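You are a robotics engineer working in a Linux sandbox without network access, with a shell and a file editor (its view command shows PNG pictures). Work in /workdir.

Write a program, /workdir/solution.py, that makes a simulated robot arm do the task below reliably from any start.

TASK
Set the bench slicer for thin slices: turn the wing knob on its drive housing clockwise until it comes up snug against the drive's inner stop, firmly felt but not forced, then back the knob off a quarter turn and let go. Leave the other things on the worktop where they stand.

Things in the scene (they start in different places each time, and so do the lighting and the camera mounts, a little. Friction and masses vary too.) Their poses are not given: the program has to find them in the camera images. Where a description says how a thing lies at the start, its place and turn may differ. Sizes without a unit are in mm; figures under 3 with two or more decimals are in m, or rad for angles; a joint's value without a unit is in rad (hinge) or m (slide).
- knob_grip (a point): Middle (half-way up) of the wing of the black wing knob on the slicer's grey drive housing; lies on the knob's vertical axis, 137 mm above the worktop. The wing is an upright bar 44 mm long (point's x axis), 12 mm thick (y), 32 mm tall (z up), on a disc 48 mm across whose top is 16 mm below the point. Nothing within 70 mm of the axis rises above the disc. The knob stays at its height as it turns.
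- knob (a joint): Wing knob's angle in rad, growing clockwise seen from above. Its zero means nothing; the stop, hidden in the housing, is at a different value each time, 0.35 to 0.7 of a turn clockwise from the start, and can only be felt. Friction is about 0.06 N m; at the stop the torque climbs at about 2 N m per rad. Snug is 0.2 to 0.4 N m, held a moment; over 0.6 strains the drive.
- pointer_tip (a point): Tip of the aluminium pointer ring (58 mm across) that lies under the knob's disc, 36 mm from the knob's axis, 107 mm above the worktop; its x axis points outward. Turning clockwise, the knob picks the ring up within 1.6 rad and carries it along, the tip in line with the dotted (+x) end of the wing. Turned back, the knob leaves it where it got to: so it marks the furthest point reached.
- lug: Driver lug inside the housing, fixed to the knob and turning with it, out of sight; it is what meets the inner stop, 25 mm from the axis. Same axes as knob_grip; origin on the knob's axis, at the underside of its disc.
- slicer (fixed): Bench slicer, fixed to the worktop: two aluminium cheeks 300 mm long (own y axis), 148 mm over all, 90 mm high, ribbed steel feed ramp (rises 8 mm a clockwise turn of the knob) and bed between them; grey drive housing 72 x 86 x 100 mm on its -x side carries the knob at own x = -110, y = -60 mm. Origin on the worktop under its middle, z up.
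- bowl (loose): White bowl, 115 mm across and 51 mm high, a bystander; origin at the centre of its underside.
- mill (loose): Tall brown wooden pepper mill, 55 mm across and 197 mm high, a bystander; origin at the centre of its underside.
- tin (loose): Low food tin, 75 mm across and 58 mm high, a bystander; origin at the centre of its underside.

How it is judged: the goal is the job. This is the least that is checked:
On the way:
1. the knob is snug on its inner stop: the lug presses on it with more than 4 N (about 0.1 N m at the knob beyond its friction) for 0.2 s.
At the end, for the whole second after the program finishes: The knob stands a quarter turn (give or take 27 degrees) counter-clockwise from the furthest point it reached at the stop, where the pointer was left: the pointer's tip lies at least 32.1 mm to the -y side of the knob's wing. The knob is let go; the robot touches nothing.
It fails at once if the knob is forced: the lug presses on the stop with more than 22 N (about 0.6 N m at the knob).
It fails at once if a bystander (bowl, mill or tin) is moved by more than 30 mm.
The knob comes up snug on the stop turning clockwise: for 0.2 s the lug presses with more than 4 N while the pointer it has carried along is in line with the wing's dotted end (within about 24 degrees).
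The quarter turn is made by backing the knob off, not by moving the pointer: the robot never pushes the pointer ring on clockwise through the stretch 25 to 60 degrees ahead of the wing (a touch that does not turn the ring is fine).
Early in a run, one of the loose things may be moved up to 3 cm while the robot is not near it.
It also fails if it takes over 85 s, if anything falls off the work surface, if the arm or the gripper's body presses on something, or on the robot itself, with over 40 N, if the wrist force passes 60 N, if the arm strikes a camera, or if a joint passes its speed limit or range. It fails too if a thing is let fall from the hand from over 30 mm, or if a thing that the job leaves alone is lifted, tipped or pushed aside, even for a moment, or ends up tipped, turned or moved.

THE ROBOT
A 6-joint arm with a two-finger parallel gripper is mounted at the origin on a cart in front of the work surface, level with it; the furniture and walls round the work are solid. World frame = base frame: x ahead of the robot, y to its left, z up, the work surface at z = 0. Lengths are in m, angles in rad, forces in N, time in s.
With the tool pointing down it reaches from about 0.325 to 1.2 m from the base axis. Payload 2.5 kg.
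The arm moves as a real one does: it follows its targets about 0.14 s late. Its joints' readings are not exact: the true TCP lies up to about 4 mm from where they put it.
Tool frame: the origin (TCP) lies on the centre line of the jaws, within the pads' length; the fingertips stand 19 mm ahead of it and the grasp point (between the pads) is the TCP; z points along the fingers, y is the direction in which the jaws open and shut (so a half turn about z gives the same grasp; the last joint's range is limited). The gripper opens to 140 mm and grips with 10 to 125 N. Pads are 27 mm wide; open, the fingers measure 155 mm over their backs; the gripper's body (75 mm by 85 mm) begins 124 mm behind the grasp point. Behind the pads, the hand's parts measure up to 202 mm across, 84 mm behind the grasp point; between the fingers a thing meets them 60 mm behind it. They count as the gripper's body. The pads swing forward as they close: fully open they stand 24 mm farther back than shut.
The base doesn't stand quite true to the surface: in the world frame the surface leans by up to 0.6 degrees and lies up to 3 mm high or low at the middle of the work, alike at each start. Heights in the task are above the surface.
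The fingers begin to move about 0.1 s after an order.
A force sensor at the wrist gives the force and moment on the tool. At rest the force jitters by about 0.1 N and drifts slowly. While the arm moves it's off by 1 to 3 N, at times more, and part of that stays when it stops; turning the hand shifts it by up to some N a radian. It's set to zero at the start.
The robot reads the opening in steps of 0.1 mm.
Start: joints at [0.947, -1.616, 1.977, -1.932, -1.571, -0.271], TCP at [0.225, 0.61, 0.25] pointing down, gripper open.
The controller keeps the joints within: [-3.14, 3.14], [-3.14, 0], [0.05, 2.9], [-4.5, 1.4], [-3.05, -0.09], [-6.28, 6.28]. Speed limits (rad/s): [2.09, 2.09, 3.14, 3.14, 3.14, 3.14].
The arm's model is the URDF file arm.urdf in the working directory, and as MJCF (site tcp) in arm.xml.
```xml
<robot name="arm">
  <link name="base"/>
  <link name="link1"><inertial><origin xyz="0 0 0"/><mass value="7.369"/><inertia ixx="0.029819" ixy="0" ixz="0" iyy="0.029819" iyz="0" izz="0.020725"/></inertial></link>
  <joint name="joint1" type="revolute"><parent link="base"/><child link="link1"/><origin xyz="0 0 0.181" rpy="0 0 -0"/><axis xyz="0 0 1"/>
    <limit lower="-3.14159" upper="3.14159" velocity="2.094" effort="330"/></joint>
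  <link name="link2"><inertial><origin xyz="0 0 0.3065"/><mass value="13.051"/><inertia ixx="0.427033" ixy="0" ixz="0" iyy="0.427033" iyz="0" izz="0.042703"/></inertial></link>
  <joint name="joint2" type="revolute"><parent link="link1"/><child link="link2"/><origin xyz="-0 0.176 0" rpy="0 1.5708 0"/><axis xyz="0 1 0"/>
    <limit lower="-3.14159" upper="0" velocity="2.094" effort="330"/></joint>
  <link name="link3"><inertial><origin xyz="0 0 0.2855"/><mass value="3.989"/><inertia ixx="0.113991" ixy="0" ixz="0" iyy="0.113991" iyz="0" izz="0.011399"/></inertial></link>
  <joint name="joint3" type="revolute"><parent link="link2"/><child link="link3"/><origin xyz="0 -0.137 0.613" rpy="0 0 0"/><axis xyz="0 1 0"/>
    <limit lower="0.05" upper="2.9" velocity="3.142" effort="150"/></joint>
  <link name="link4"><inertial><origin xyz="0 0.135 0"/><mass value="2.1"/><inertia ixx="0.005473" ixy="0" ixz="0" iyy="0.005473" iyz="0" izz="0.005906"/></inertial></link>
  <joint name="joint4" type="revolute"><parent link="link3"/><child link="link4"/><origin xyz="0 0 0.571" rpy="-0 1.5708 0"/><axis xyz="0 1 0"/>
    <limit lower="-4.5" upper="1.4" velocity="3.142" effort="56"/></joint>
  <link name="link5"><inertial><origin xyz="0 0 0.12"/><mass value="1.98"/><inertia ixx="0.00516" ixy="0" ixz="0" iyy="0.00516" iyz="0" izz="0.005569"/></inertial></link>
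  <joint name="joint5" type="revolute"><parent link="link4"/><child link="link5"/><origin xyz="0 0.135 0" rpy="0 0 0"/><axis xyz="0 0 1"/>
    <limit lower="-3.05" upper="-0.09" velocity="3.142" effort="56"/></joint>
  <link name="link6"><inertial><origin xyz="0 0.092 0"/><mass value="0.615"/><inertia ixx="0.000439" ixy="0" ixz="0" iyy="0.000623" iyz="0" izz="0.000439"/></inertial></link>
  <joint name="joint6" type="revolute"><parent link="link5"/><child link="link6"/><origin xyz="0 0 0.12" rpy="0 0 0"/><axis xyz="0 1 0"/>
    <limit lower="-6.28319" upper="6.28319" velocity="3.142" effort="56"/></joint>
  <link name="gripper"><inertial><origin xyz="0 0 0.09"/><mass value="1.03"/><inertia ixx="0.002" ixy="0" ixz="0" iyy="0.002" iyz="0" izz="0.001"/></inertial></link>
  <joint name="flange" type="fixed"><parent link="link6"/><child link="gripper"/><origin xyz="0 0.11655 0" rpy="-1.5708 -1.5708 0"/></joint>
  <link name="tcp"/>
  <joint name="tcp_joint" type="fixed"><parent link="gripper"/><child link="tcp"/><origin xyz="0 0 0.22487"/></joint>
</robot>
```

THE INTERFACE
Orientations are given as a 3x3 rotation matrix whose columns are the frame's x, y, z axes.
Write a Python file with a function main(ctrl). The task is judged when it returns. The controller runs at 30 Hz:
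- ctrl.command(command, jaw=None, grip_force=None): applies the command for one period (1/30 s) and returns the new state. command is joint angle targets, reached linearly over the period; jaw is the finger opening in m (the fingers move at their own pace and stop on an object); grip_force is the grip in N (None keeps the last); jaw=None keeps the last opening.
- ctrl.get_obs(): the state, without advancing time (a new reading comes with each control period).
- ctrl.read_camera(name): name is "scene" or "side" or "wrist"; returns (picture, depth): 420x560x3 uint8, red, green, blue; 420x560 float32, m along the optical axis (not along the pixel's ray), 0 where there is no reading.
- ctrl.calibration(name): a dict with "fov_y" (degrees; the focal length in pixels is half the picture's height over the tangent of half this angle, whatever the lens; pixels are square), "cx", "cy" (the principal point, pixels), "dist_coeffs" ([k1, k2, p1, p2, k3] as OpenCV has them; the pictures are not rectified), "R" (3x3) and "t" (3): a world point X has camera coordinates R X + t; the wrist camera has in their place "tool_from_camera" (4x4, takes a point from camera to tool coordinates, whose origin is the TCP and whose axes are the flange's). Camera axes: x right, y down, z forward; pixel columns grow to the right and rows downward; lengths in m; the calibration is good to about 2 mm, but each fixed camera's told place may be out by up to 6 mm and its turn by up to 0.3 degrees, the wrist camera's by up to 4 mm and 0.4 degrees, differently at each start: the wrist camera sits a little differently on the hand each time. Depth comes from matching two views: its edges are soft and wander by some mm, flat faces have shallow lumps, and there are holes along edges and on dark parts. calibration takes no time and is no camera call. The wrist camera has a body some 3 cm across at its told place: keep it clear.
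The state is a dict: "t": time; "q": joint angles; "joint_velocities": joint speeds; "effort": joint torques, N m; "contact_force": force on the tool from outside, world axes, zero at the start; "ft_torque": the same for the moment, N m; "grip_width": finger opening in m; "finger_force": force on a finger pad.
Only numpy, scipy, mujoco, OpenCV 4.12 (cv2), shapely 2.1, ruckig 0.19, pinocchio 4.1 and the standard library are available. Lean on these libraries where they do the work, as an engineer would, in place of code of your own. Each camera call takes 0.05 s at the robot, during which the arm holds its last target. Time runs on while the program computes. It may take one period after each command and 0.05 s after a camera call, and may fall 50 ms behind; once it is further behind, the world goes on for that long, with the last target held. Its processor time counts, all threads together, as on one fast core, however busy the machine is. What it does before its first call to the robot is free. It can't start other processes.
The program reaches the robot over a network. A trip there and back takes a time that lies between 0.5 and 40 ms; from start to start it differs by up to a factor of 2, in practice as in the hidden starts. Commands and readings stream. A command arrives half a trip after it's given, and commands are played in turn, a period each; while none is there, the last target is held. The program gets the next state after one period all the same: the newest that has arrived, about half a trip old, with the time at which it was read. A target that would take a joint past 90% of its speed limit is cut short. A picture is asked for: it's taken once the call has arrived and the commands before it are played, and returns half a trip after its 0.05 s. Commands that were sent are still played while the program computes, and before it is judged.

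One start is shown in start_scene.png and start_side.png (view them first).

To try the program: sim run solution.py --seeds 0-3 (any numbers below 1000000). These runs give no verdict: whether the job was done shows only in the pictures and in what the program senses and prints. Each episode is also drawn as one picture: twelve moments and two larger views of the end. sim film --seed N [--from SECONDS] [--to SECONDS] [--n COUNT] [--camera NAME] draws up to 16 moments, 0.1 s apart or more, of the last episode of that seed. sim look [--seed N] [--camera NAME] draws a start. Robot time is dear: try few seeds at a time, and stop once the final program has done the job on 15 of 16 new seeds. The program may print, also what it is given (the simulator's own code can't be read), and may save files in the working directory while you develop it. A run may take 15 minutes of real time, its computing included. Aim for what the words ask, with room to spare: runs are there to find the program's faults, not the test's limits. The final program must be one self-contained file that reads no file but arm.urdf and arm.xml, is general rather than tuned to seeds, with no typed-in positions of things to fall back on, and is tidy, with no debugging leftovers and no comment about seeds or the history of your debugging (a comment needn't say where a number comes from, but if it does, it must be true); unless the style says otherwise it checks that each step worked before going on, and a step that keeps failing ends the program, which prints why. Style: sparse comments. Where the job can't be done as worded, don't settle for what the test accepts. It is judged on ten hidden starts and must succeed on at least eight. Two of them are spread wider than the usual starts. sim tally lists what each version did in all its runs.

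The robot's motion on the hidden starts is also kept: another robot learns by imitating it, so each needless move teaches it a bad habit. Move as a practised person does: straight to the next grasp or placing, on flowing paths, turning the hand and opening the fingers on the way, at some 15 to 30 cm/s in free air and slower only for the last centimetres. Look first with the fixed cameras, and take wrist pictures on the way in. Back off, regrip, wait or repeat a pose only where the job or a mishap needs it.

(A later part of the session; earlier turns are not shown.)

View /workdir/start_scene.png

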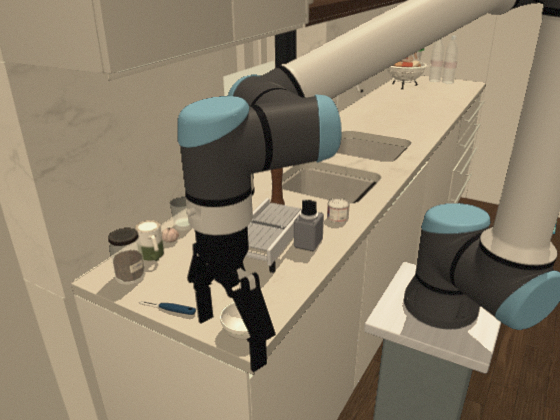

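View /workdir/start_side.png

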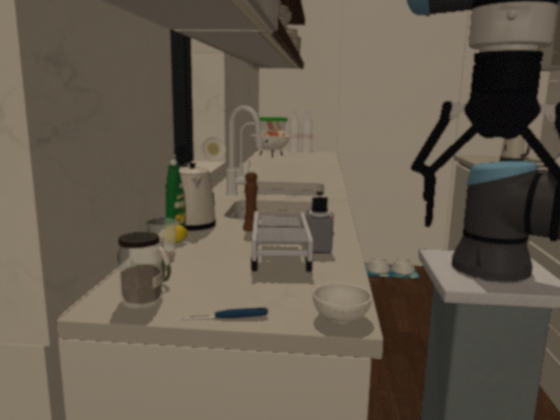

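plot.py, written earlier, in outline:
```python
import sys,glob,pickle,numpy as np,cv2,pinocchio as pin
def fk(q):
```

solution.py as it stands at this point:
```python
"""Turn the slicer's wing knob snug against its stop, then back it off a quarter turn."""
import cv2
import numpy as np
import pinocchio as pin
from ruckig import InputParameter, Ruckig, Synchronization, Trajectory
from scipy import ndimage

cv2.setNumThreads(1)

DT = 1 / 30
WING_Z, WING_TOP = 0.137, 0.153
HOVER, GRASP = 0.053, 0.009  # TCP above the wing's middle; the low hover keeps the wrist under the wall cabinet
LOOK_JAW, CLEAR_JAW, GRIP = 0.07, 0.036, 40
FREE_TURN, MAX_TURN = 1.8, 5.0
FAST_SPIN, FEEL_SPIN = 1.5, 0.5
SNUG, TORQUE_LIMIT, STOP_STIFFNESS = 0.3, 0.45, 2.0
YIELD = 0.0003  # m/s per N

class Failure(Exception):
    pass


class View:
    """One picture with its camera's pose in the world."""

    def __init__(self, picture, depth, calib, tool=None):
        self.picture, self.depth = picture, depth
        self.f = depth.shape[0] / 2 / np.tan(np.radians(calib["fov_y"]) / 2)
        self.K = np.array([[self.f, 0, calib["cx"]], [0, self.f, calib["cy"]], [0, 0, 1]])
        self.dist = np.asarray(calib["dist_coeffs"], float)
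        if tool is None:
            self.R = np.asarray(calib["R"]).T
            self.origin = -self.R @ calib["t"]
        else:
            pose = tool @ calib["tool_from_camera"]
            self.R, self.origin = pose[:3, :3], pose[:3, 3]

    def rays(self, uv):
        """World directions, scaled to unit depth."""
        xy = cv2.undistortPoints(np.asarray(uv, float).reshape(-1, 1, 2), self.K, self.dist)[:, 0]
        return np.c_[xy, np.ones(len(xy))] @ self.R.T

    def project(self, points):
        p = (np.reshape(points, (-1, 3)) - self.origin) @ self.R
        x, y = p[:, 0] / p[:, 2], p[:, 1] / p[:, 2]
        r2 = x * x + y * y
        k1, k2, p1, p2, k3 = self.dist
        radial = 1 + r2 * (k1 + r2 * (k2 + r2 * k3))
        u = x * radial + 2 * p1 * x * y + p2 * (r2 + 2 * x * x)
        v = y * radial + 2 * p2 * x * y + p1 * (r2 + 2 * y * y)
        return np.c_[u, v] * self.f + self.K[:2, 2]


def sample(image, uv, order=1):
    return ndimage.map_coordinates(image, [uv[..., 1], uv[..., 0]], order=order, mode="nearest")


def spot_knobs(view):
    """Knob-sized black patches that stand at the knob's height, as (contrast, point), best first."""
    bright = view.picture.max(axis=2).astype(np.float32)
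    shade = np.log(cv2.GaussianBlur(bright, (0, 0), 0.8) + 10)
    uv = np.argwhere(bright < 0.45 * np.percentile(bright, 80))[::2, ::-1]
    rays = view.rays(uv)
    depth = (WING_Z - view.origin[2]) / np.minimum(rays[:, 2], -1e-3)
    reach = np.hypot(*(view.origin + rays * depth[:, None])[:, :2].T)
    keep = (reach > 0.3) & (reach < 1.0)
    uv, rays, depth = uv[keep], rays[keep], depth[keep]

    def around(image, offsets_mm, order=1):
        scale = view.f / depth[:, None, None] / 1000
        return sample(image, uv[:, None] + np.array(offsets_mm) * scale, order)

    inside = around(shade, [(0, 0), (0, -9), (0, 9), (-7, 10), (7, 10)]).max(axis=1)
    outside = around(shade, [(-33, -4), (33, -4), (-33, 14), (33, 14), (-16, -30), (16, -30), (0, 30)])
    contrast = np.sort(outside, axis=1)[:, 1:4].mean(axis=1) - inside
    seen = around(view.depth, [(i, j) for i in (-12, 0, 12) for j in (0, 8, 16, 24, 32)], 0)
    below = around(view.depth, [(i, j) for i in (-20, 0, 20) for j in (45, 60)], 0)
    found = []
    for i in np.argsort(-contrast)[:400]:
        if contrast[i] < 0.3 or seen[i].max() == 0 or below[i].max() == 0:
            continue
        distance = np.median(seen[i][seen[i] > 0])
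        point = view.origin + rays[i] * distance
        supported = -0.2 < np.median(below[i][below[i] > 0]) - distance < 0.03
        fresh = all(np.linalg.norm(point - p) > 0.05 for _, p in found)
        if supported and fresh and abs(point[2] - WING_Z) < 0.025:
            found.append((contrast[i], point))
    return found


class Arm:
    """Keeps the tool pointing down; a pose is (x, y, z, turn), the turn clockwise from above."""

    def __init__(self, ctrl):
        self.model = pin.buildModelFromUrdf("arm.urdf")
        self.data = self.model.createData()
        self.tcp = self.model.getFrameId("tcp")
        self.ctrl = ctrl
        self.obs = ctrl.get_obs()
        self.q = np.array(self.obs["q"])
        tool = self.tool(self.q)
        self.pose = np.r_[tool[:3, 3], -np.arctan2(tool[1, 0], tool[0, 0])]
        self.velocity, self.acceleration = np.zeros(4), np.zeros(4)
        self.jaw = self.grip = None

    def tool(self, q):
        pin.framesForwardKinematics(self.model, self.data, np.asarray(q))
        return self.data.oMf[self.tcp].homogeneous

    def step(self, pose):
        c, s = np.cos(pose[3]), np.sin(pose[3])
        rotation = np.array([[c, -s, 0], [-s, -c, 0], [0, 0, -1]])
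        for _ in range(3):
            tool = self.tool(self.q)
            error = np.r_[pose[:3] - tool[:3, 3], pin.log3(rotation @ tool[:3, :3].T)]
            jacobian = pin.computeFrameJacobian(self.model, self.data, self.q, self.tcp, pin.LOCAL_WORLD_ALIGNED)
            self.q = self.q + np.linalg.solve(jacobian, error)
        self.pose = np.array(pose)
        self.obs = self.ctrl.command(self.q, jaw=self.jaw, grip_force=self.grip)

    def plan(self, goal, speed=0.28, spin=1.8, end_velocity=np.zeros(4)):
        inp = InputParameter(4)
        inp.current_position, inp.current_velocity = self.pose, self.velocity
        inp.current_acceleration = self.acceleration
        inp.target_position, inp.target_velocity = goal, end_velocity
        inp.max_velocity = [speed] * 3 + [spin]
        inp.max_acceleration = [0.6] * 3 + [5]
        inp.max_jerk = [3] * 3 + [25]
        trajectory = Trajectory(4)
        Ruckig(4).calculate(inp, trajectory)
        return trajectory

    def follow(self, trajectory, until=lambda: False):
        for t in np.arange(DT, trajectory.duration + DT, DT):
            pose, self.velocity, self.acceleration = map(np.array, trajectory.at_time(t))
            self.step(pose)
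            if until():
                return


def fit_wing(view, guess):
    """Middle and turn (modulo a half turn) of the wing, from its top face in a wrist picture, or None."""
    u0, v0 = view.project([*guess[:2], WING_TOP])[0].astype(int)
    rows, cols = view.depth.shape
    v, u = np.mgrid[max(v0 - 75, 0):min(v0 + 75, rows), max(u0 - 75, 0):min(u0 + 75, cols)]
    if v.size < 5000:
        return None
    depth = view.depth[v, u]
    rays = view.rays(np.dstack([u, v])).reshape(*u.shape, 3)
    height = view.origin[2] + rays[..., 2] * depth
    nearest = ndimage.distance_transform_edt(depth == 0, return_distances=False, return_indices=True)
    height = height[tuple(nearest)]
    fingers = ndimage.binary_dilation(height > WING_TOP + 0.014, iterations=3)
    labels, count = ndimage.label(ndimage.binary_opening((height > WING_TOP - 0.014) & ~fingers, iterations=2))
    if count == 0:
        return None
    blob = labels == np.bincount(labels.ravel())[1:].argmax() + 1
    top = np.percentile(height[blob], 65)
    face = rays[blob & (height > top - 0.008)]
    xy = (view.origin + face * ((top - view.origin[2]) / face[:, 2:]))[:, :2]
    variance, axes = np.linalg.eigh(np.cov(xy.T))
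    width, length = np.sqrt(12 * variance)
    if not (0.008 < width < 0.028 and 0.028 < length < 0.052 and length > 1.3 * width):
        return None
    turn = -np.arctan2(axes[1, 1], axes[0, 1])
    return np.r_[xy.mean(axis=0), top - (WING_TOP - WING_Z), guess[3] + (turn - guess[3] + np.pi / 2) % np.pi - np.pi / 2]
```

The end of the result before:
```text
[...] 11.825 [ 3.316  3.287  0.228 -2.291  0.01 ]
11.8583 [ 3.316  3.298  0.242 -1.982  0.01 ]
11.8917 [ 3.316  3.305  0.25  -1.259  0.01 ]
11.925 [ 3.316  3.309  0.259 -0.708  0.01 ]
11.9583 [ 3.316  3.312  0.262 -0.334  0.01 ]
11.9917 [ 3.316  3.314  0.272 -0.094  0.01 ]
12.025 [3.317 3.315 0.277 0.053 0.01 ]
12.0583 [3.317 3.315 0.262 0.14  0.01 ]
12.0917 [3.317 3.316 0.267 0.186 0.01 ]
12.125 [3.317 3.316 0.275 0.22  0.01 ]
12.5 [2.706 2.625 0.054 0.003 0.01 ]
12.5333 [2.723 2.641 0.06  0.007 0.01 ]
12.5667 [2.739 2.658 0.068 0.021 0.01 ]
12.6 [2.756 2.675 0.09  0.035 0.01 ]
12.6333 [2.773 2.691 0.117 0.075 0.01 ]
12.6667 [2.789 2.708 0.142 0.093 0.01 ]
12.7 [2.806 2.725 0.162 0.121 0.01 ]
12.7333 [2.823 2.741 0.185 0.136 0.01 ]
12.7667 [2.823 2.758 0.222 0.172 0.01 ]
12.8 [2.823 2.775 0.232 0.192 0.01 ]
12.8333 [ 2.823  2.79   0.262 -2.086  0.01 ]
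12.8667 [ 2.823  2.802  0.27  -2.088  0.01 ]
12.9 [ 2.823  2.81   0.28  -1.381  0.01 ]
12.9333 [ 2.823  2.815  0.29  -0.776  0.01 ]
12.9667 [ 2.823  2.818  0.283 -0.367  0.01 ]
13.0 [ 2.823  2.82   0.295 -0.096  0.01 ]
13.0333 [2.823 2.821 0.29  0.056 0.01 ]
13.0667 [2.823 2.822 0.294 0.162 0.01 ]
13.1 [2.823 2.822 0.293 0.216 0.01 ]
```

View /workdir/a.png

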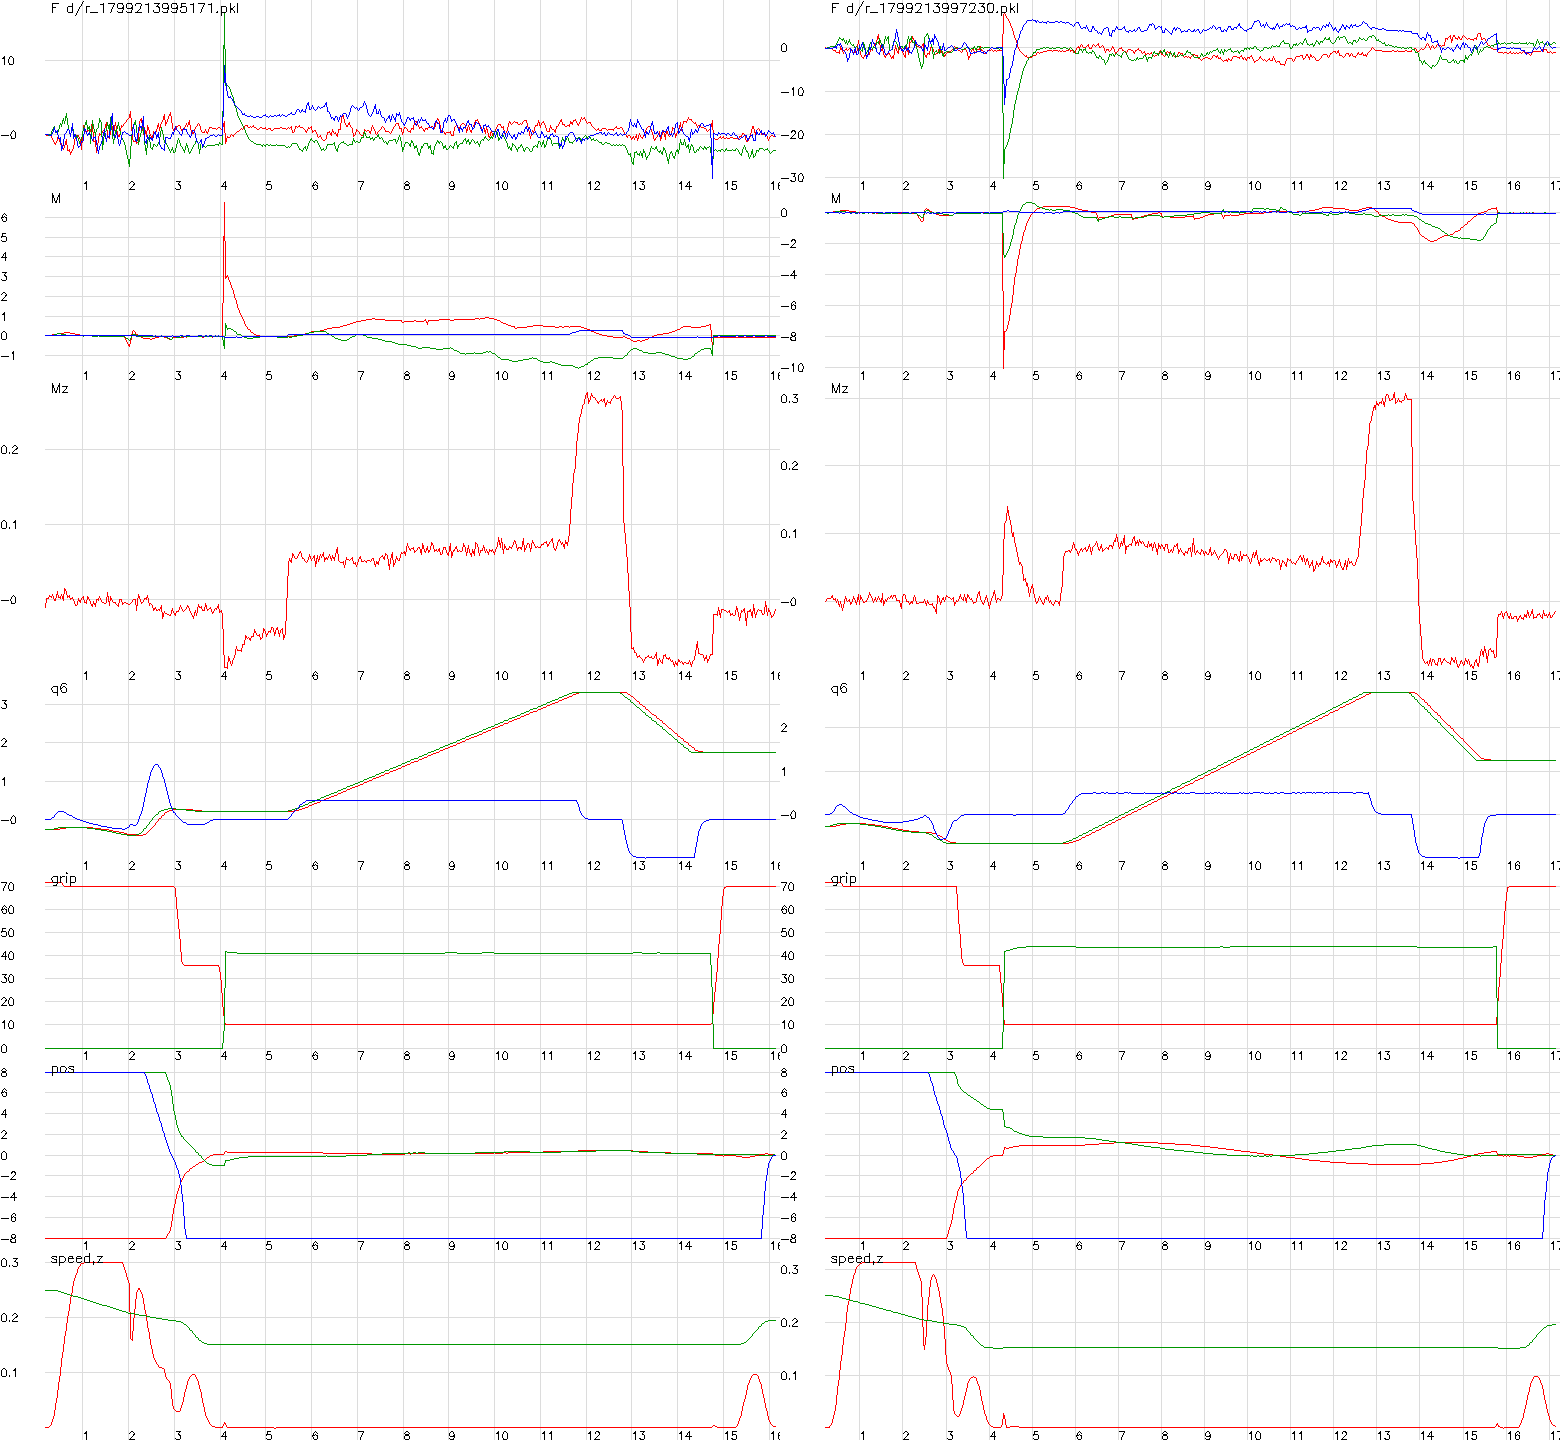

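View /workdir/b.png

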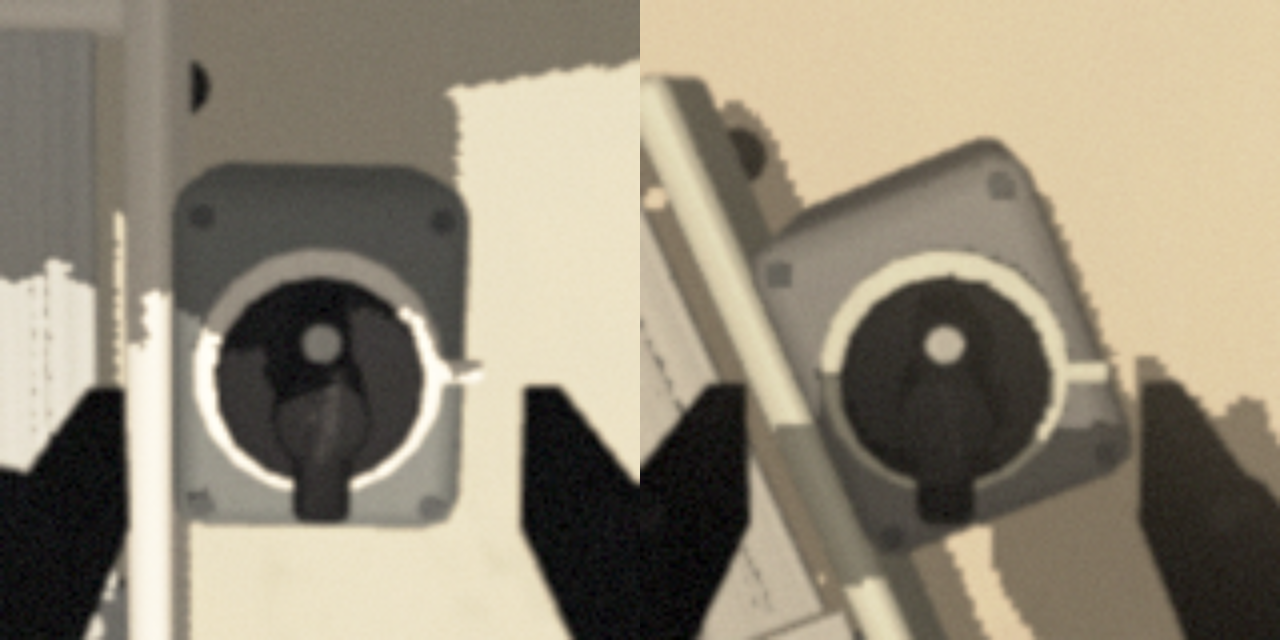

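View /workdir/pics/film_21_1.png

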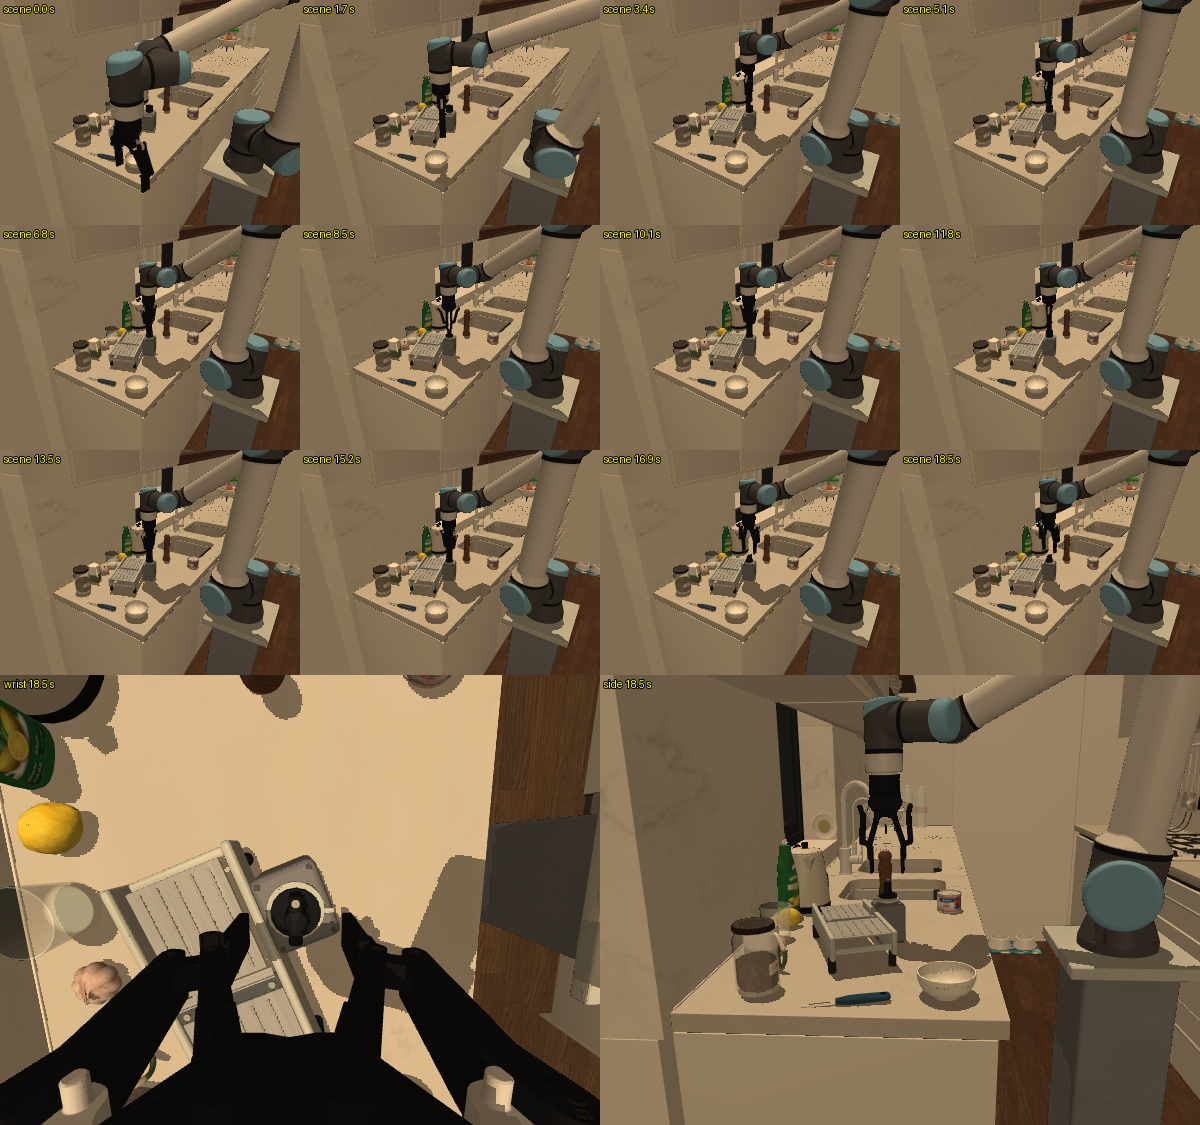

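```bash
cd /workdir; cat > solution.py <<'E'
"""Turn the slicer's wing knob snug against its stop, then back it off a quarter turn.

A pose is (x, y, z, turn) with the tool pointing down; turns grow clockwise seen from above.
"""
from collections import deque

import cv2
import numpy as np
import pinocchio as pin
from ruckig import InputParameter, Ruckig, Synchronization, Trajectory
from scipy import ndimage

cv2.setNumThreads(1)

DT = 1 / 30
PICTURE_AGE = 0.048
TRIES = 3
UP, TURN = np.eye(4)[2:]

WING_Z, WING_TOP = 0.137, 0.153
HOVER = 0.053  # above the wing's middle; low, so that the wrist stays under the wall cabinet
GRASP = 0.009  # keeps the fingertips off the disc
LOOK_JAW, WIDE_JAW, CLEAR_JAW = 0.07, 0.12, 0.034
SOFT_GRIP, FIRM_GRIP = 10, 40
YIELD = 0.0003  # m/s per N of sideways force

FREE_TURN, MAX_TURN = 1.9, 4.8  # the stop lies 2.2 to 4.4 rad from the start
FAST_SPIN, FEEL_SPIN = 1.4, 0.65
SNUG, SNUG_BAND, SNUG_TIME = 0.3, 0.05, 0.45
STIFFNESS = 1.5  # N m/rad, the stop and the grip in series
WIND_UP = 0.06  # rad the grip gives at the snug torque


class Failure(Exception):
    pass


class View:
    """One picture with its camera's pose in the world."""

    def __init__(self, picture, depth, calib, tool=None):
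        self.picture, self.depth = picture, depth
        self.f = depth.shape[0] / 2 / np.tan(np.radians(calib["fov_y"]) / 2)
        self.K = np.array([[self.f, 0, calib["cx"]], [0, self.f, calib["cy"]], [0, 0, 1]])
        self.dist = np.asarray(calib["dist_coeffs"], float)
        if tool is None:
            self.R = np.asarray(calib["R"]).T
            self.origin = -self.R @ calib["t"]
        else:
            pose = tool @ calib["tool_from_camera"]
            self.R, self.origin = pose[:3, :3], pose[:3, 3]

    def rays(self, uv):
        """World directions, scaled to unit depth."""
        xy = cv2.undistortPoints(np.asarray(uv, float).reshape(-1, 1, 2), self.K, self.dist)[:, 0]
        return np.c_[xy, np.ones(len(xy))] @ self.R.T

    def project(self, point):
        local = (point - self.origin) @ self.R
        return cv2.projectPoints(local[None], np.zeros(3), np.zeros(3), self.K, self.dist)[0].ravel()


def spot_knobs(view):
    """Knob-sized black patches that stand at the knob's height, as (score, point)."""
    colour = cv2.GaussianBlur(view.picture.astype(np.float32), (0, 0), 0.8)
    bright = colour.max(axis=2)
    uv = np.argwhere(bright < 0.5 * np.percentile(bright[::4, ::4], 80))[::2, ::-1]
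    if len(uv) == 0:
        return []
    rays = view.rays(uv)
    depth = (WING_Z - view.origin[2]) / np.minimum(rays[:, 2], -1e-3)
    reach = np.hypot(*(view.origin + rays * depth[:, None])[:, :2].T)
    keep = (reach > 0.3) & (reach < 1.0)
    uv, rays, depth = uv[keep], rays[keep], depth[keep]

    def around(image, offsets_mm, order=1):
        at = uv[:, None] + np.array(offsets_mm) * view.f / depth[:, None, None] / 1000
        return ndimage.map_coordinates(image, [at[..., 1], at[..., 0]], order=order, mode="nearest")

    shade = np.log(bright + 10)
    inside = around(shade, [(0, 0), (0, -9), (0, 9), (-7, 10), (7, 10)]).max(axis=1)
    outside = around(shade, [(-33, -4), (33, -4), (-33, 14), (33, 14), (-16, -30), (16, -30), (0, 30)])
    tint = np.ptp(colour[uv[:, 1], uv[:, 0]], axis=1) / (bright[uv[:, 1], uv[:, 0]] + 10)
    score = np.sort(outside, axis=1)[:, 1:4].mean(axis=1) - inside - tint
    seen = around(view.depth, [(i, j) for i in (-12, 0, 12) for j in (0, 8, 16, 24, 32)], 0)
    below = around(view.depth, [(i, j) for i in (-20, 0, 20) for j in (45, 60)], 0)
    found = []
    for i in np.argsort(-score)[:300]:
        if score[i] < 0.2 or seen[i].max() == 0 or below[i].max() == 0:
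            continue
        distance = np.median(seen[i][seen[i] > 0])
        point = view.origin + rays[i] * distance
        supported = -0.2 < np.median(below[i][below[i] > 0]) - distance < 0.03
        fresh = all(np.linalg.norm(point - p) > 0.05 for _, p in found)
        if supported and fresh and abs(point[2] - WING_Z) < 0.03:
            found.append((score[i], point))
    return found


def best_knob(views):
    """The patch that the fixed cameras together score highest, or None."""
    spots = [spot for view in views for spot in spot_knobs(view)]
    if not spots:
        return None
    scores, points = map(np.array, zip(*spots))
    weights = scores * (np.linalg.norm(points[:, None] - points, axis=2) < 0.05)
    return np.average(points, axis=0, weights=weights[weights.sum(axis=1).argmax()])


def fit_wing(view, guess):
    """Pose of the wing's middle from its top face in a wrist picture, turned nearest the guess, or None."""
    u0, v0 = view.project(np.r_[guess[:2], WING_TOP]).astype(int)
    rows, cols = view.depth.shape
    if not (0 <= u0 < cols and 0 <= v0 < rows):
        return None
    v, u = np.mgrid[max(v0 - 75, 0):min(v0 + 75, rows), max(u0 - 75, 0):min(u0 + 75, cols)]
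    depth = view.depth[v, u]
    rays = view.rays(np.dstack([u, v])).reshape(*u.shape, 3)
    nearest = ndimage.distance_transform_edt(depth == 0, return_distances=False, return_indices=True)
    height = (view.origin[2] + rays[..., 2] * depth)[tuple(nearest)]
    fingers = ndimage.binary_dilation(height > WING_TOP + 0.018, iterations=3)
    labels, _ = ndimage.label(ndimage.binary_opening((height > WING_TOP - 0.014) & ~fingers, iterations=2))
    sizes = np.bincount(labels.ravel())[1:]
    for label in np.argsort(-sizes)[:np.count_nonzero(sizes > 200)] + 1:
        blob = labels == label
        top = np.percentile(height[blob], 65)
        face = rays[blob & (height > top - 0.008)]
        xy = (view.origin + face * (top - view.origin[2]) / face[:, 2:])[:, :2]
        variance, axes = np.linalg.eigh(np.cov(xy.T))
        width, length = np.sqrt(12 * variance)
        if 0.008 < width < 0.028 and max(0.03, 1.3 * width) < length < 0.052:
            turn = -np.arctan2(axes[1, 1], axes[0, 1])
            turn = guess[3] + (turn - guess[3] + np.pi / 2) % np.pi - np.pi / 2
            return np.r_[xy.mean(axis=0), top - (WING_TOP - WING_Z), turn]
    return None


class Arm:
    def __init__(self, ctrl):
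        self.model = pin.buildModelFromUrdf("arm.urdf")
        self.data = self.model.createData()
        self.tcp = self.model.getFrameId("tcp")
        self.ctrl = ctrl
        self.obs = ctrl.get_obs()
        self.q = np.array(self.obs["q"])
        tool = self.tool(self.q)
        self.pose = np.r_[tool[:3, 3], -np.arctan2(tool[1, 0], tool[0, 0])]
        self.velocity, self.acceleration = np.zeros(4), np.zeros(4)
        self.jaw = self.grip = None
        self.loads = deque([np.zeros(4)], maxlen=6)
        self.zero = np.zeros(4)

    def tool(self, q):
        pin.framesForwardKinematics(self.model, self.data, np.asarray(q))
        return self.data.oMf[self.tcp].homogeneous

    def lag(self):
        """How far the measured pose is behind the commanded one."""
        tool = self.tool(self.obs["q"])
        turn = self.pose[3] + np.arctan2(tool[1, 0], tool[0, 0])
        return np.r_[self.pose[:3] - tool[:3, 3], (turn + np.pi) % (2 * np.pi) - np.pi]

    def load(self):
        """Force on the tool, and the torque that resists a clockwise turn."""
        return self.loads[-1] - self.zero

    def tare(self):
        self.zero = np.mean(self.loads, axis=0)

    def step(self, pose):
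        c, s = np.cos(pose[3]), np.sin(pose[3])
        rotation = np.array([[c, -s, 0], [-s, -c, 0], [0, 0, -1]])
        for _ in range(3):
            tool = self.tool(self.q)
            error = np.r_[pose[:3] - tool[:3, 3], pin.log3(rotation @ tool[:3, :3].T)]
            jacobian = pin.computeFrameJacobian(self.model, self.data, self.q, self.tcp, pin.LOCAL_WORLD_ALIGNED)
            self.q = self.q + np.linalg.solve(jacobian, error)
        self.pose = np.array(pose)
        self.obs = self.ctrl.command(self.q, jaw=self.jaw, grip_force=self.grip)
        self.loads.append(np.r_[self.obs["contact_force"], self.obs["ft_torque"][2]])

    def step_yielding(self, turn):
        """Command a turn while giving way sideways, so that the hand stays centred on the knob."""
        shift = YIELD * DT * np.clip(self.load()[:2], -30, 30)
        self.step(np.r_[self.pose[:2] + shift, self.pose[2], turn])

    def path(self, goal, speed=0.26, spin=FAST_SPIN, end_spin=0.0):
        """The poses, one a period, of a smooth move on from the present motion."""
        inp = InputParameter(4)
        inp.current_position = self.pose
        inp.current_velocity, inp.current_acceleration = self.velocity, self.acceleration
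        inp.target_position, inp.target_velocity = goal, end_spin * TURN
        inp.max_velocity = [speed] * 3 + [spin]
        inp.max_acceleration = [0.6] * 3 + [5]
        inp.max_jerk = [3] * 3 + [30]
        inp.synchronization = Synchronization.Phase
        trajectory = Trajectory(4)
        Ruckig(4).calculate(inp, trajectory)
        for t in np.arange(DT, trajectory.duration + DT, DT):
            pose, self.velocity, self.acceleration = map(np.array, trajectory.at_time(t))
            yield pose

    def move(self, goal, speed=0.26, until=lambda: False):
        """Returns whether the move ran to its end."""
        for pose in self.path(goal, speed):
            self.step(pose)
            if until():
                return False
        return True

    def halt(self):
        self.velocity, self.acceleration = np.zeros(4), np.zeros(4)

    def wait(self, limit, until=lambda: False):
        for _ in range(round(limit / DT)):
            if until():
                break
            self.step(self.pose)
        return until()

    def look(self):
        before = self.obs
        picture, depth = self.ctrl.read_camera("wrist")
        self.obs = self.ctrl.get_obs()
        share = PICTURE_AGE / max(self.obs["t"] - before["t"], PICTURE_AGE)
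        q = share * np.asarray(before["q"]) + (1 - share) * np.asarray(self.obs["q"])
        return View(picture, depth, self.ctrl.calibration("wrist"), self.tool(q))


def find_knob(ctrl):
    """Rough pose of the knob, with the wrist camera facing away from the base until the wing is seen."""
    for _ in range(TRIES):
        point = best_knob([View(*ctrl.read_camera(name), ctrl.calibration(name)) for name in ("scene", "side")])
        if point is not None:
            return np.r_[point[:2], WING_Z, -np.arctan2(point[1], point[0])]
    raise Failure("the fixed cameras do not show the knob")


def approach(arm, knob, within):
    """Head for the point above the knob, and take a wrist picture of the wing when this near."""
    arm.move(knob + HOVER * UP, until=lambda: np.linalg.norm((knob + HOVER * UP - arm.pose) * [1, 1, 1, 0.03]) < within)
    return fit_wing(arm.look(), knob)


def line_up(arm, knob):
    """Come over the wing with the jaws across it; returns the wing's pose."""
    for _ in range(TRIES + 1):
        wing = approach(arm, knob, 0.003)
        if wing is None:
            arm.jaw = WIDE_JAW
            arm.move(knob + HOVER * UP)
            arm.wait(0.4)
        elif np.linalg.norm(wing[:2] - knob[:2]) < 0.012 and abs(wing[3] - knob[3]) < 0.3:
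            return wing
        else:
            knob = wing
    raise Failure("the wrist camera does not show the wing")


def holds_wing(arm):
    return 0.006 < arm.obs["grip_width"] < 0.016 and arm.obs["finger_force"] > SOFT_GRIP / 2


def grasp(arm, wing):
    """Go down over the wing and close on it, softly until the hand is centred; returns success."""
    def blocked():
        return np.linalg.norm(arm.load()[:3]) > 15

    arm.jaw, arm.grip = CLEAR_JAW, SOFT_GRIP
    arm.tare()
    if not arm.move(wing + GRASP * UP, speed=0.1, until=blocked) or arm.wait(0.1, until=blocked):
        arm.halt()
        return False
    arm.tare()
    for _ in range(round(2.5 / DT)):
        arm.jaw = max(arm.jaw - 0.06 * DT, 0)
        arm.step_yielding(arm.pose[3])
        if holds_wing(arm) and np.linalg.norm(arm.load()[:2]) < 7:
            arm.jaw, arm.grip = 0, FIRM_GRIP
            return True
    return False


def release(arm):
    arm.jaw = LOOK_JAW
    if not arm.wait(1.5, until=lambda: arm.obs["grip_width"] > 0.022):
        raise Failure("the fingers do not open")


def take_hold(arm, knob):
    arm.jaw = LOOK_JAW
    wing = approach(arm, knob, 0.14)
    wing = knob if wing is None else wing
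    for _ in range(TRIES):
        wing = line_up(arm, wing)
        if grasp(arm, wing):
            return wing
        release(arm)
    raise Failure("could not get hold of the wing")


def turn_knob(arm, turn):
    arm.step_yielding(turn)
    if np.linalg.norm(arm.load()[:3]) > 40:
        raise Failure("the knob binds in the hand")
    if not 0.006 < arm.obs["grip_width"] < 0.02:
        raise Failure("the wing slipped in the fingers")


def tighten(arm):
    """Turn clockwise until the snug torque has been held; returns that torque."""
    start = arm.pose[3]
    for pose in arm.path(arm.pose + FREE_TURN * TURN, end_spin=FEEL_SPIN):
        turn_knob(arm, pose[3])
        if arm.load()[3] > SNUG - SNUG_BAND:
            break
    arm.halt()
    held = []
    for _ in range(round(25 / DT)):
        torque = arm.load()[3]
        # The target never leads the knob by more than would give the snug torque against the stop.
        room = (SNUG - torque) / STIFFNESS - arm.lag()[3]
        if -SNUG_BAND / STIFFNESS < room < 0:
            room = 0
        turn_knob(arm, arm.pose[3] + np.clip(room, -FEEL_SPIN * DT, FEEL_SPIN * DT))
        held = held + [torque] if abs(torque - SNUG) < SNUG_BAND else []
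        if len(held) * DT > SNUG_TIME:
            print(f"snug at {np.median(held):.2f} N m (peak {max(held):.2f}) after {np.degrees(arm.pose[3] - start):.0f} degrees")
            return
        if arm.pose[3] - start > MAX_TURN:
            break
    raise Failure("the knob did not come up snug on a stop")


def back_off(arm):
    for pose in arm.path(arm.pose - (np.pi / 2 + WIND_UP) * TURN):
        turn_knob(arm, pose[3])
    for _ in range(round(1 / DT)):
        if abs(arm.lag()[3]) < 0.02:
            return
        turn_knob(arm, arm.pose[3])
    raise Failure("the knob did not turn back")


def withdraw(arm, height):
    arm.halt()
    release(arm)
    arm.move(np.r_[arm.pose[:2], height, arm.pose[3]], speed=0.15)


def check_setting(arm, stop):
    for _ in range(TRIES):
        wing = fit_wing(arm.look(), arm.pose)
        if wing is not None:
            back = np.degrees(stop - wing[3])
            if abs(back - 90) > 20:
                raise Failure(f"the wing stands {back:.0f} degrees back from the stop")
            print(f"done: the wing is seen {back:.0f} degrees back from the stop")
            return
        arm.wait(0.2)
    raise Failure("the wing could not be seen for the last check")


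def main(ctrl):
    arm = Arm(ctrl)
    try:
        wing = take_hold(arm, find_knob(ctrl))
        try:
            tighten(arm)
            stop = arm.pose[3] - WIND_UP
            back_off(arm)
        finally:
            withdraw(arm, wing[2] + HOVER)
        check_setting(arm, stop)
    except Failure as failure:
        print(f"stopped: {failure}")
E
sed -i 's/has been held; returns that torque\./has been held./' solution.py
cat > t6.py <<'E'
from solution import *
import glob,pickle,time
for fn in sorted(glob.glob('d/cap_*')):
  D=pickle.load(open(fn,'rb'));t=time.time();V=[View(*D[n]) for n in('scene','side')];k=best_knob(V);t=time.time()-t
  print(k.round(3),[[round(float(c),2) for c,p in spot_knobs(v)] for v in V],round(t,3))
E
python3 t6.py; cat solution.py wrap.py > dev.py; sim run dev.py --seeds 1-4; python3 plot.py 2; cp a.png b.png
```

View /workdir/a.png

```text
[ 0.567 -0.012  0.137] [[1.72], [1.41, 0.28]] 0.114
[0.452 0.097 0.13 ] [[0.89], [1.43, 0.35, 0.23]] 0.112
[ 0.49  -0.049  0.129] [[1.42], [1.57]] 0.141
[ 0.487 -0.096  0.137] [[1.91], [1.34, 0.27]] 0.101
[0.506 0.001 0.136] [[0.84], [0.63]] 0.103
[ 0.439 -0.035  0.134] [[2.09], [1.68]] 0.097
[ 0.563 -0.097  0.131] [[1.77], [0.53]] 0.078
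[ 0.525 -0.028  0.142] [[1.04], [0.55]] 0.095
[ 0.498 -0.147  0.136] [[0.85, 0.25], [1.5, 0.23]] 0.099
[0.471 0.135 0.133] [[0.93], [0.56, 0.27]] 0.064
[ 0.47  -0.066  0.134] [[1.49], [0.71, 0.23]] 0.087
[ 0.463 -0.092  0.137] [[0.79], [0.37, 0.28]] 0.084
[ 0.435 -0.024  0.14 ] [[1.63], [1.49]] 0.085
[0.513 0.071 0.14 ] [[1.89], [1.37, 0.34]] 0.077
[0.423 0.111 0.133] [[1.94], [1.67]] 0.119
[ 0.43  -0.165  0.133] [[0.58, 0.22], [1.56, 0.42]] 0.098
seed 1: ran (13.98 s, 0.05 s of it while the program computed)
  peaks (forces smoothed over 0.04 s; joint_speed as a share of its limit): {'wrist_N': 21.93, 'joint_speed': 0.44}
  printed:
    snug at 0.30 N m (peak 0.31) after 201 degrees
    done: the wing is seen 90 degrees back from the stop
    /workdir/d/r_1799214131920.pkl
seed 2: ran (14.67 s, 0.07 s of it while the program computed)
  peaks (forces smoothed over 0.04 s; joint_speed as a share of its limit): {'wrist_N': 7.53, 'joint_speed': 0.44}
  printed:
    snug at 0.30 N m (peak 0.31) after 237 degrees
    done: the wing is seen 89 degrees back from the stop
    /workdir/d/r_1799214133713.pkl
seed 3: ran (14.0 s, 0.06 s of it while the program computed)
  peaks (forces smoothed over 0.04 s; joint_speed as a share of its limit): {'wrist_N': 15.63, 'joint_speed': 0.45}
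  printed:
    snug at 0.30 N m (peak 0.31) after 210 degrees
    done: the wing is seen 88 degrees back from the stop
    /workdir/d/r_1799214130545.pkl
seed 4: ran (13.68 s, 0.05 s of it while the program computed)
  peaks (forces smoothed over 0.04 s; joint_speed as a share of its limit): {'wrist_N': 23.54, 'joint_speed': 0.45}
  printed:
    snug at 0.29 N m (peak 0.31) after 203 degrees
    done: the wing is seen 88 degrees back from the stop
    /workdir/d/r_1799214130983.pkl
seed 1 drawn, picture: /workdir/pics/film_25_1.png
seed 2 drawn, picture: /workdir/pics/film_25_2.png
seed 3 drawn, picture: /workdir/pics/film_25_3.png
seed 4 drawn, picture: /workdir/pics/film_25_4.png
4 run
```

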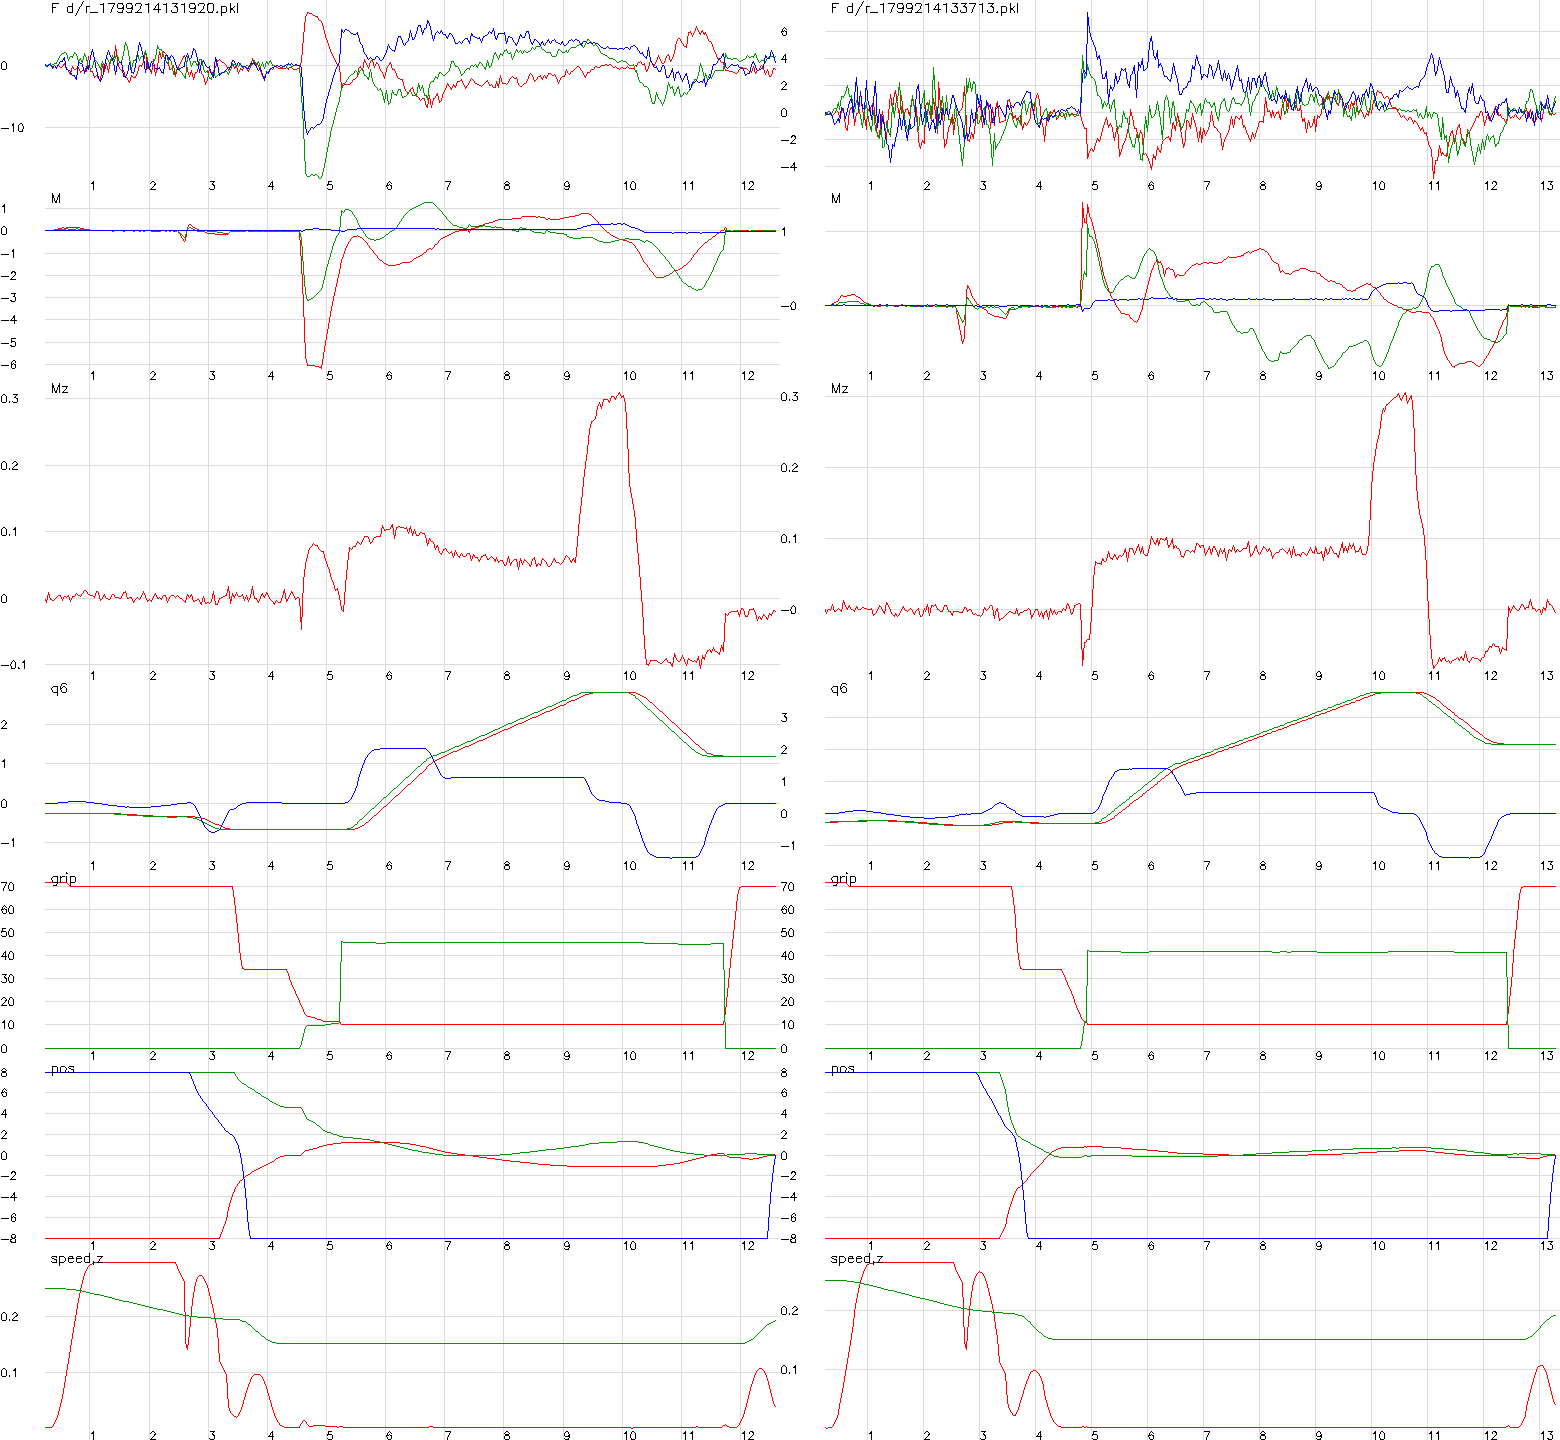

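```bash
cd /workdir; python3 - <<'E'
s=open('solution.py').read()
s=s.replace('''    shade = np.log(bright + 10)
''','''    shade = np.log(np.maximum(bright - np.percentile(bright[::4, ::4], 1), 0) + 15)
''')
s=s.replace('''    found = []
    for i in np.argsort(-score)''','''    beside = around(view.depth, [(i, j) for i in (-50, -40, 40, 50) for j in (-8, 0)], 0)
    found = []
    for i in np.argsort(-score)''')
s=s.replace('''        fresh = all(''','''        narrow = np.count_nonzero(abs(beside[i] - distance) < 0.04) < 2
        fresh = all(''').replace("if supported and fresh","if supported and narrow and fresh")
open('solution.py','w').write(s)
E
python3 t6.py
cat > t7.py <<'E'
from solution import *
from plot import fk
import glob,pickle,time
np.set_printoptions(precision=1,suppress=True,linewidth=200)
for fn in sorted(glob.glob('d/r_*')):
    L,S=pickle.load(open(fn,'rb'))
    i0=next(i for i,l in enumerate(L) if l[2]['finger_force']>1)-3
    i1=next(i for i,l in enumerate(L) if l[2]['finger_force']>30)+15
    T=fk(L[i0][0]);sh=T[:3,:3].T@(fk(L[i1][0])[:3,3]-T[:3,3]);print(fn,'shift',sh*1e3,'end',T[:3,:3].T@(fk(L[-25][0])[:3,3]-T[:3,3])*1e3)
    for n,(im,dep),a,b,c in S[2:]:
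        V=View(im,dep,c,np.eye(4));uv=np.argwhere((dep>0)&(dep<.25))[:,::-1];P=V.origin+V.rays(uv)*dep[uv[:,1],uv[:,0],None]
        k=(P[:,2]>-.02)&(P[:,2]<.025)&(abs(P[:,0])<.025);p=P[k]*1e3;l,r=p[p[:,1]<0],p[p[:,1]>0]
        print('   ',len(l),len(r),np.array([(np.median(l[:,1])+np.median(r[:,1]))/2,(l[:,1].mean()+r[:,1].mean())/2,(np.percentile(l[:,1],90)+np.percentile(r[:,1],10))/2,np.median(p[:,0]),np.percentile(p[:,2],95)]))
E
python3 t7.py
```

```text
[ 0.567 -0.012  0.137] [[2.06], [1.75, 0.28]] 0.127
[0.451 0.094 0.131] [[1.46, 0.35], [1.69, 0.41, 0.29]] 0.13
[ 0.489 -0.049  0.129] [[1.74], [1.83]] 0.14
[ 0.487 -0.096  0.137] [[2.23], [1.55]] 0.096
[0.506 0.001 0.138] [[1.22], [0.78]] 0.095
[ 0.439 -0.035  0.134] [[2.36], [1.88]] 0.104
[ 0.563 -0.097  0.131] [[2.1], [0.68]] 0.093
[ 0.525 -0.029  0.142] [[1.66], [0.67]] 0.135
[ 0.499 -0.147  0.136] [[1.26], [1.67, 0.21]] 0.118
[0.475 0.137 0.135] [[1.33], [0.65, 0.33]] 0.094
[ 0.47  -0.066  0.134] [[1.74], [0.8, 0.24]] 0.119
[ 0.462 -0.092  0.137] [[1.32], [0.52, 0.31]] 0.096
[ 0.436 -0.024  0.14 ] [[1.8], [1.73]] 0.097
[0.513 0.071 0.14 ] [[2.15], [1.67, 0.34, 0.25]] 0.095
[0.423 0.11  0.133] [[2.18], [1.85]] 0.128
[ 0.429 -0.166  0.133] [[0.98, 0.36], [1.77, 0.44]] 0.113
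d/r_1799213995171.pkl shift [-0.4 -0.8  0. ] end [-0.6 -0.9 -4. ]
    322 380 [ 1.2  1.1  1.1  4.1 15.1]
    353 361 [ 1.1  1.3  1.1  4.3 13.4]
    359 355 [ 1.2  0.9  1.2  1.8 17.4]
d/r_1799213997230.pkl shift [-0.2  2.4  0. ] end [-1.4  4.1 -4. ]
    399 390 [-2.  -1.7 -2.2  3.3 15. ]
    372 411 [-2.1 -1.8 -2.3  3.7 17.6]
    368 366 [-1.9 -1.8 -2.   2.7 15.5]
d/r_1799214130545.pkl shift [-0.1  0.2  0. ] end [-3.7  1.9  0. ]
    336 307 [ 0.5 -0.3  0.6  4.1 15.6]
    359 296 [ 0.4  1.7  0.5  5.5 16.5]
    289 361 [ 0.6  0.1  0.4  7.5 17.1]
d/r_1799214130983.pkl shift [-0.3  0.8 -0. ] end [-4.9  3.2  0. ]
    431 475 [ 0.4 -0.3  0.4  6.6 16.3]
    414 424 [ 0.4  0.6  0.4  7.1 15.4]
    434 427 [ 0.4  0.2  0.4  6.8 15.3]
d/r_1799214131920.pkl shift [-0.1  3.1 -0. ] end [-1.7  4.2 -0. ]
    378 379 [-1.9 -1.3 -2.   3.8 16.1]
    381 384 [-2.1 -2.3 -2.3  4.5 16.2]
    385 371 [-2.  -2.  -2.1  2.  15.8]
d/r_1799214133713.pkl shift [-0.3 -0.3  0. ] end [-1.  -0.2  0. ]
    356 351 [ 0.9  1.3  0.9  3.5 15. ]
    274 331 [ 1.   1.5  0.9  3.5 18.5]
    363 316 [ 1.1  1.   1.2  2.8 17.7]
```

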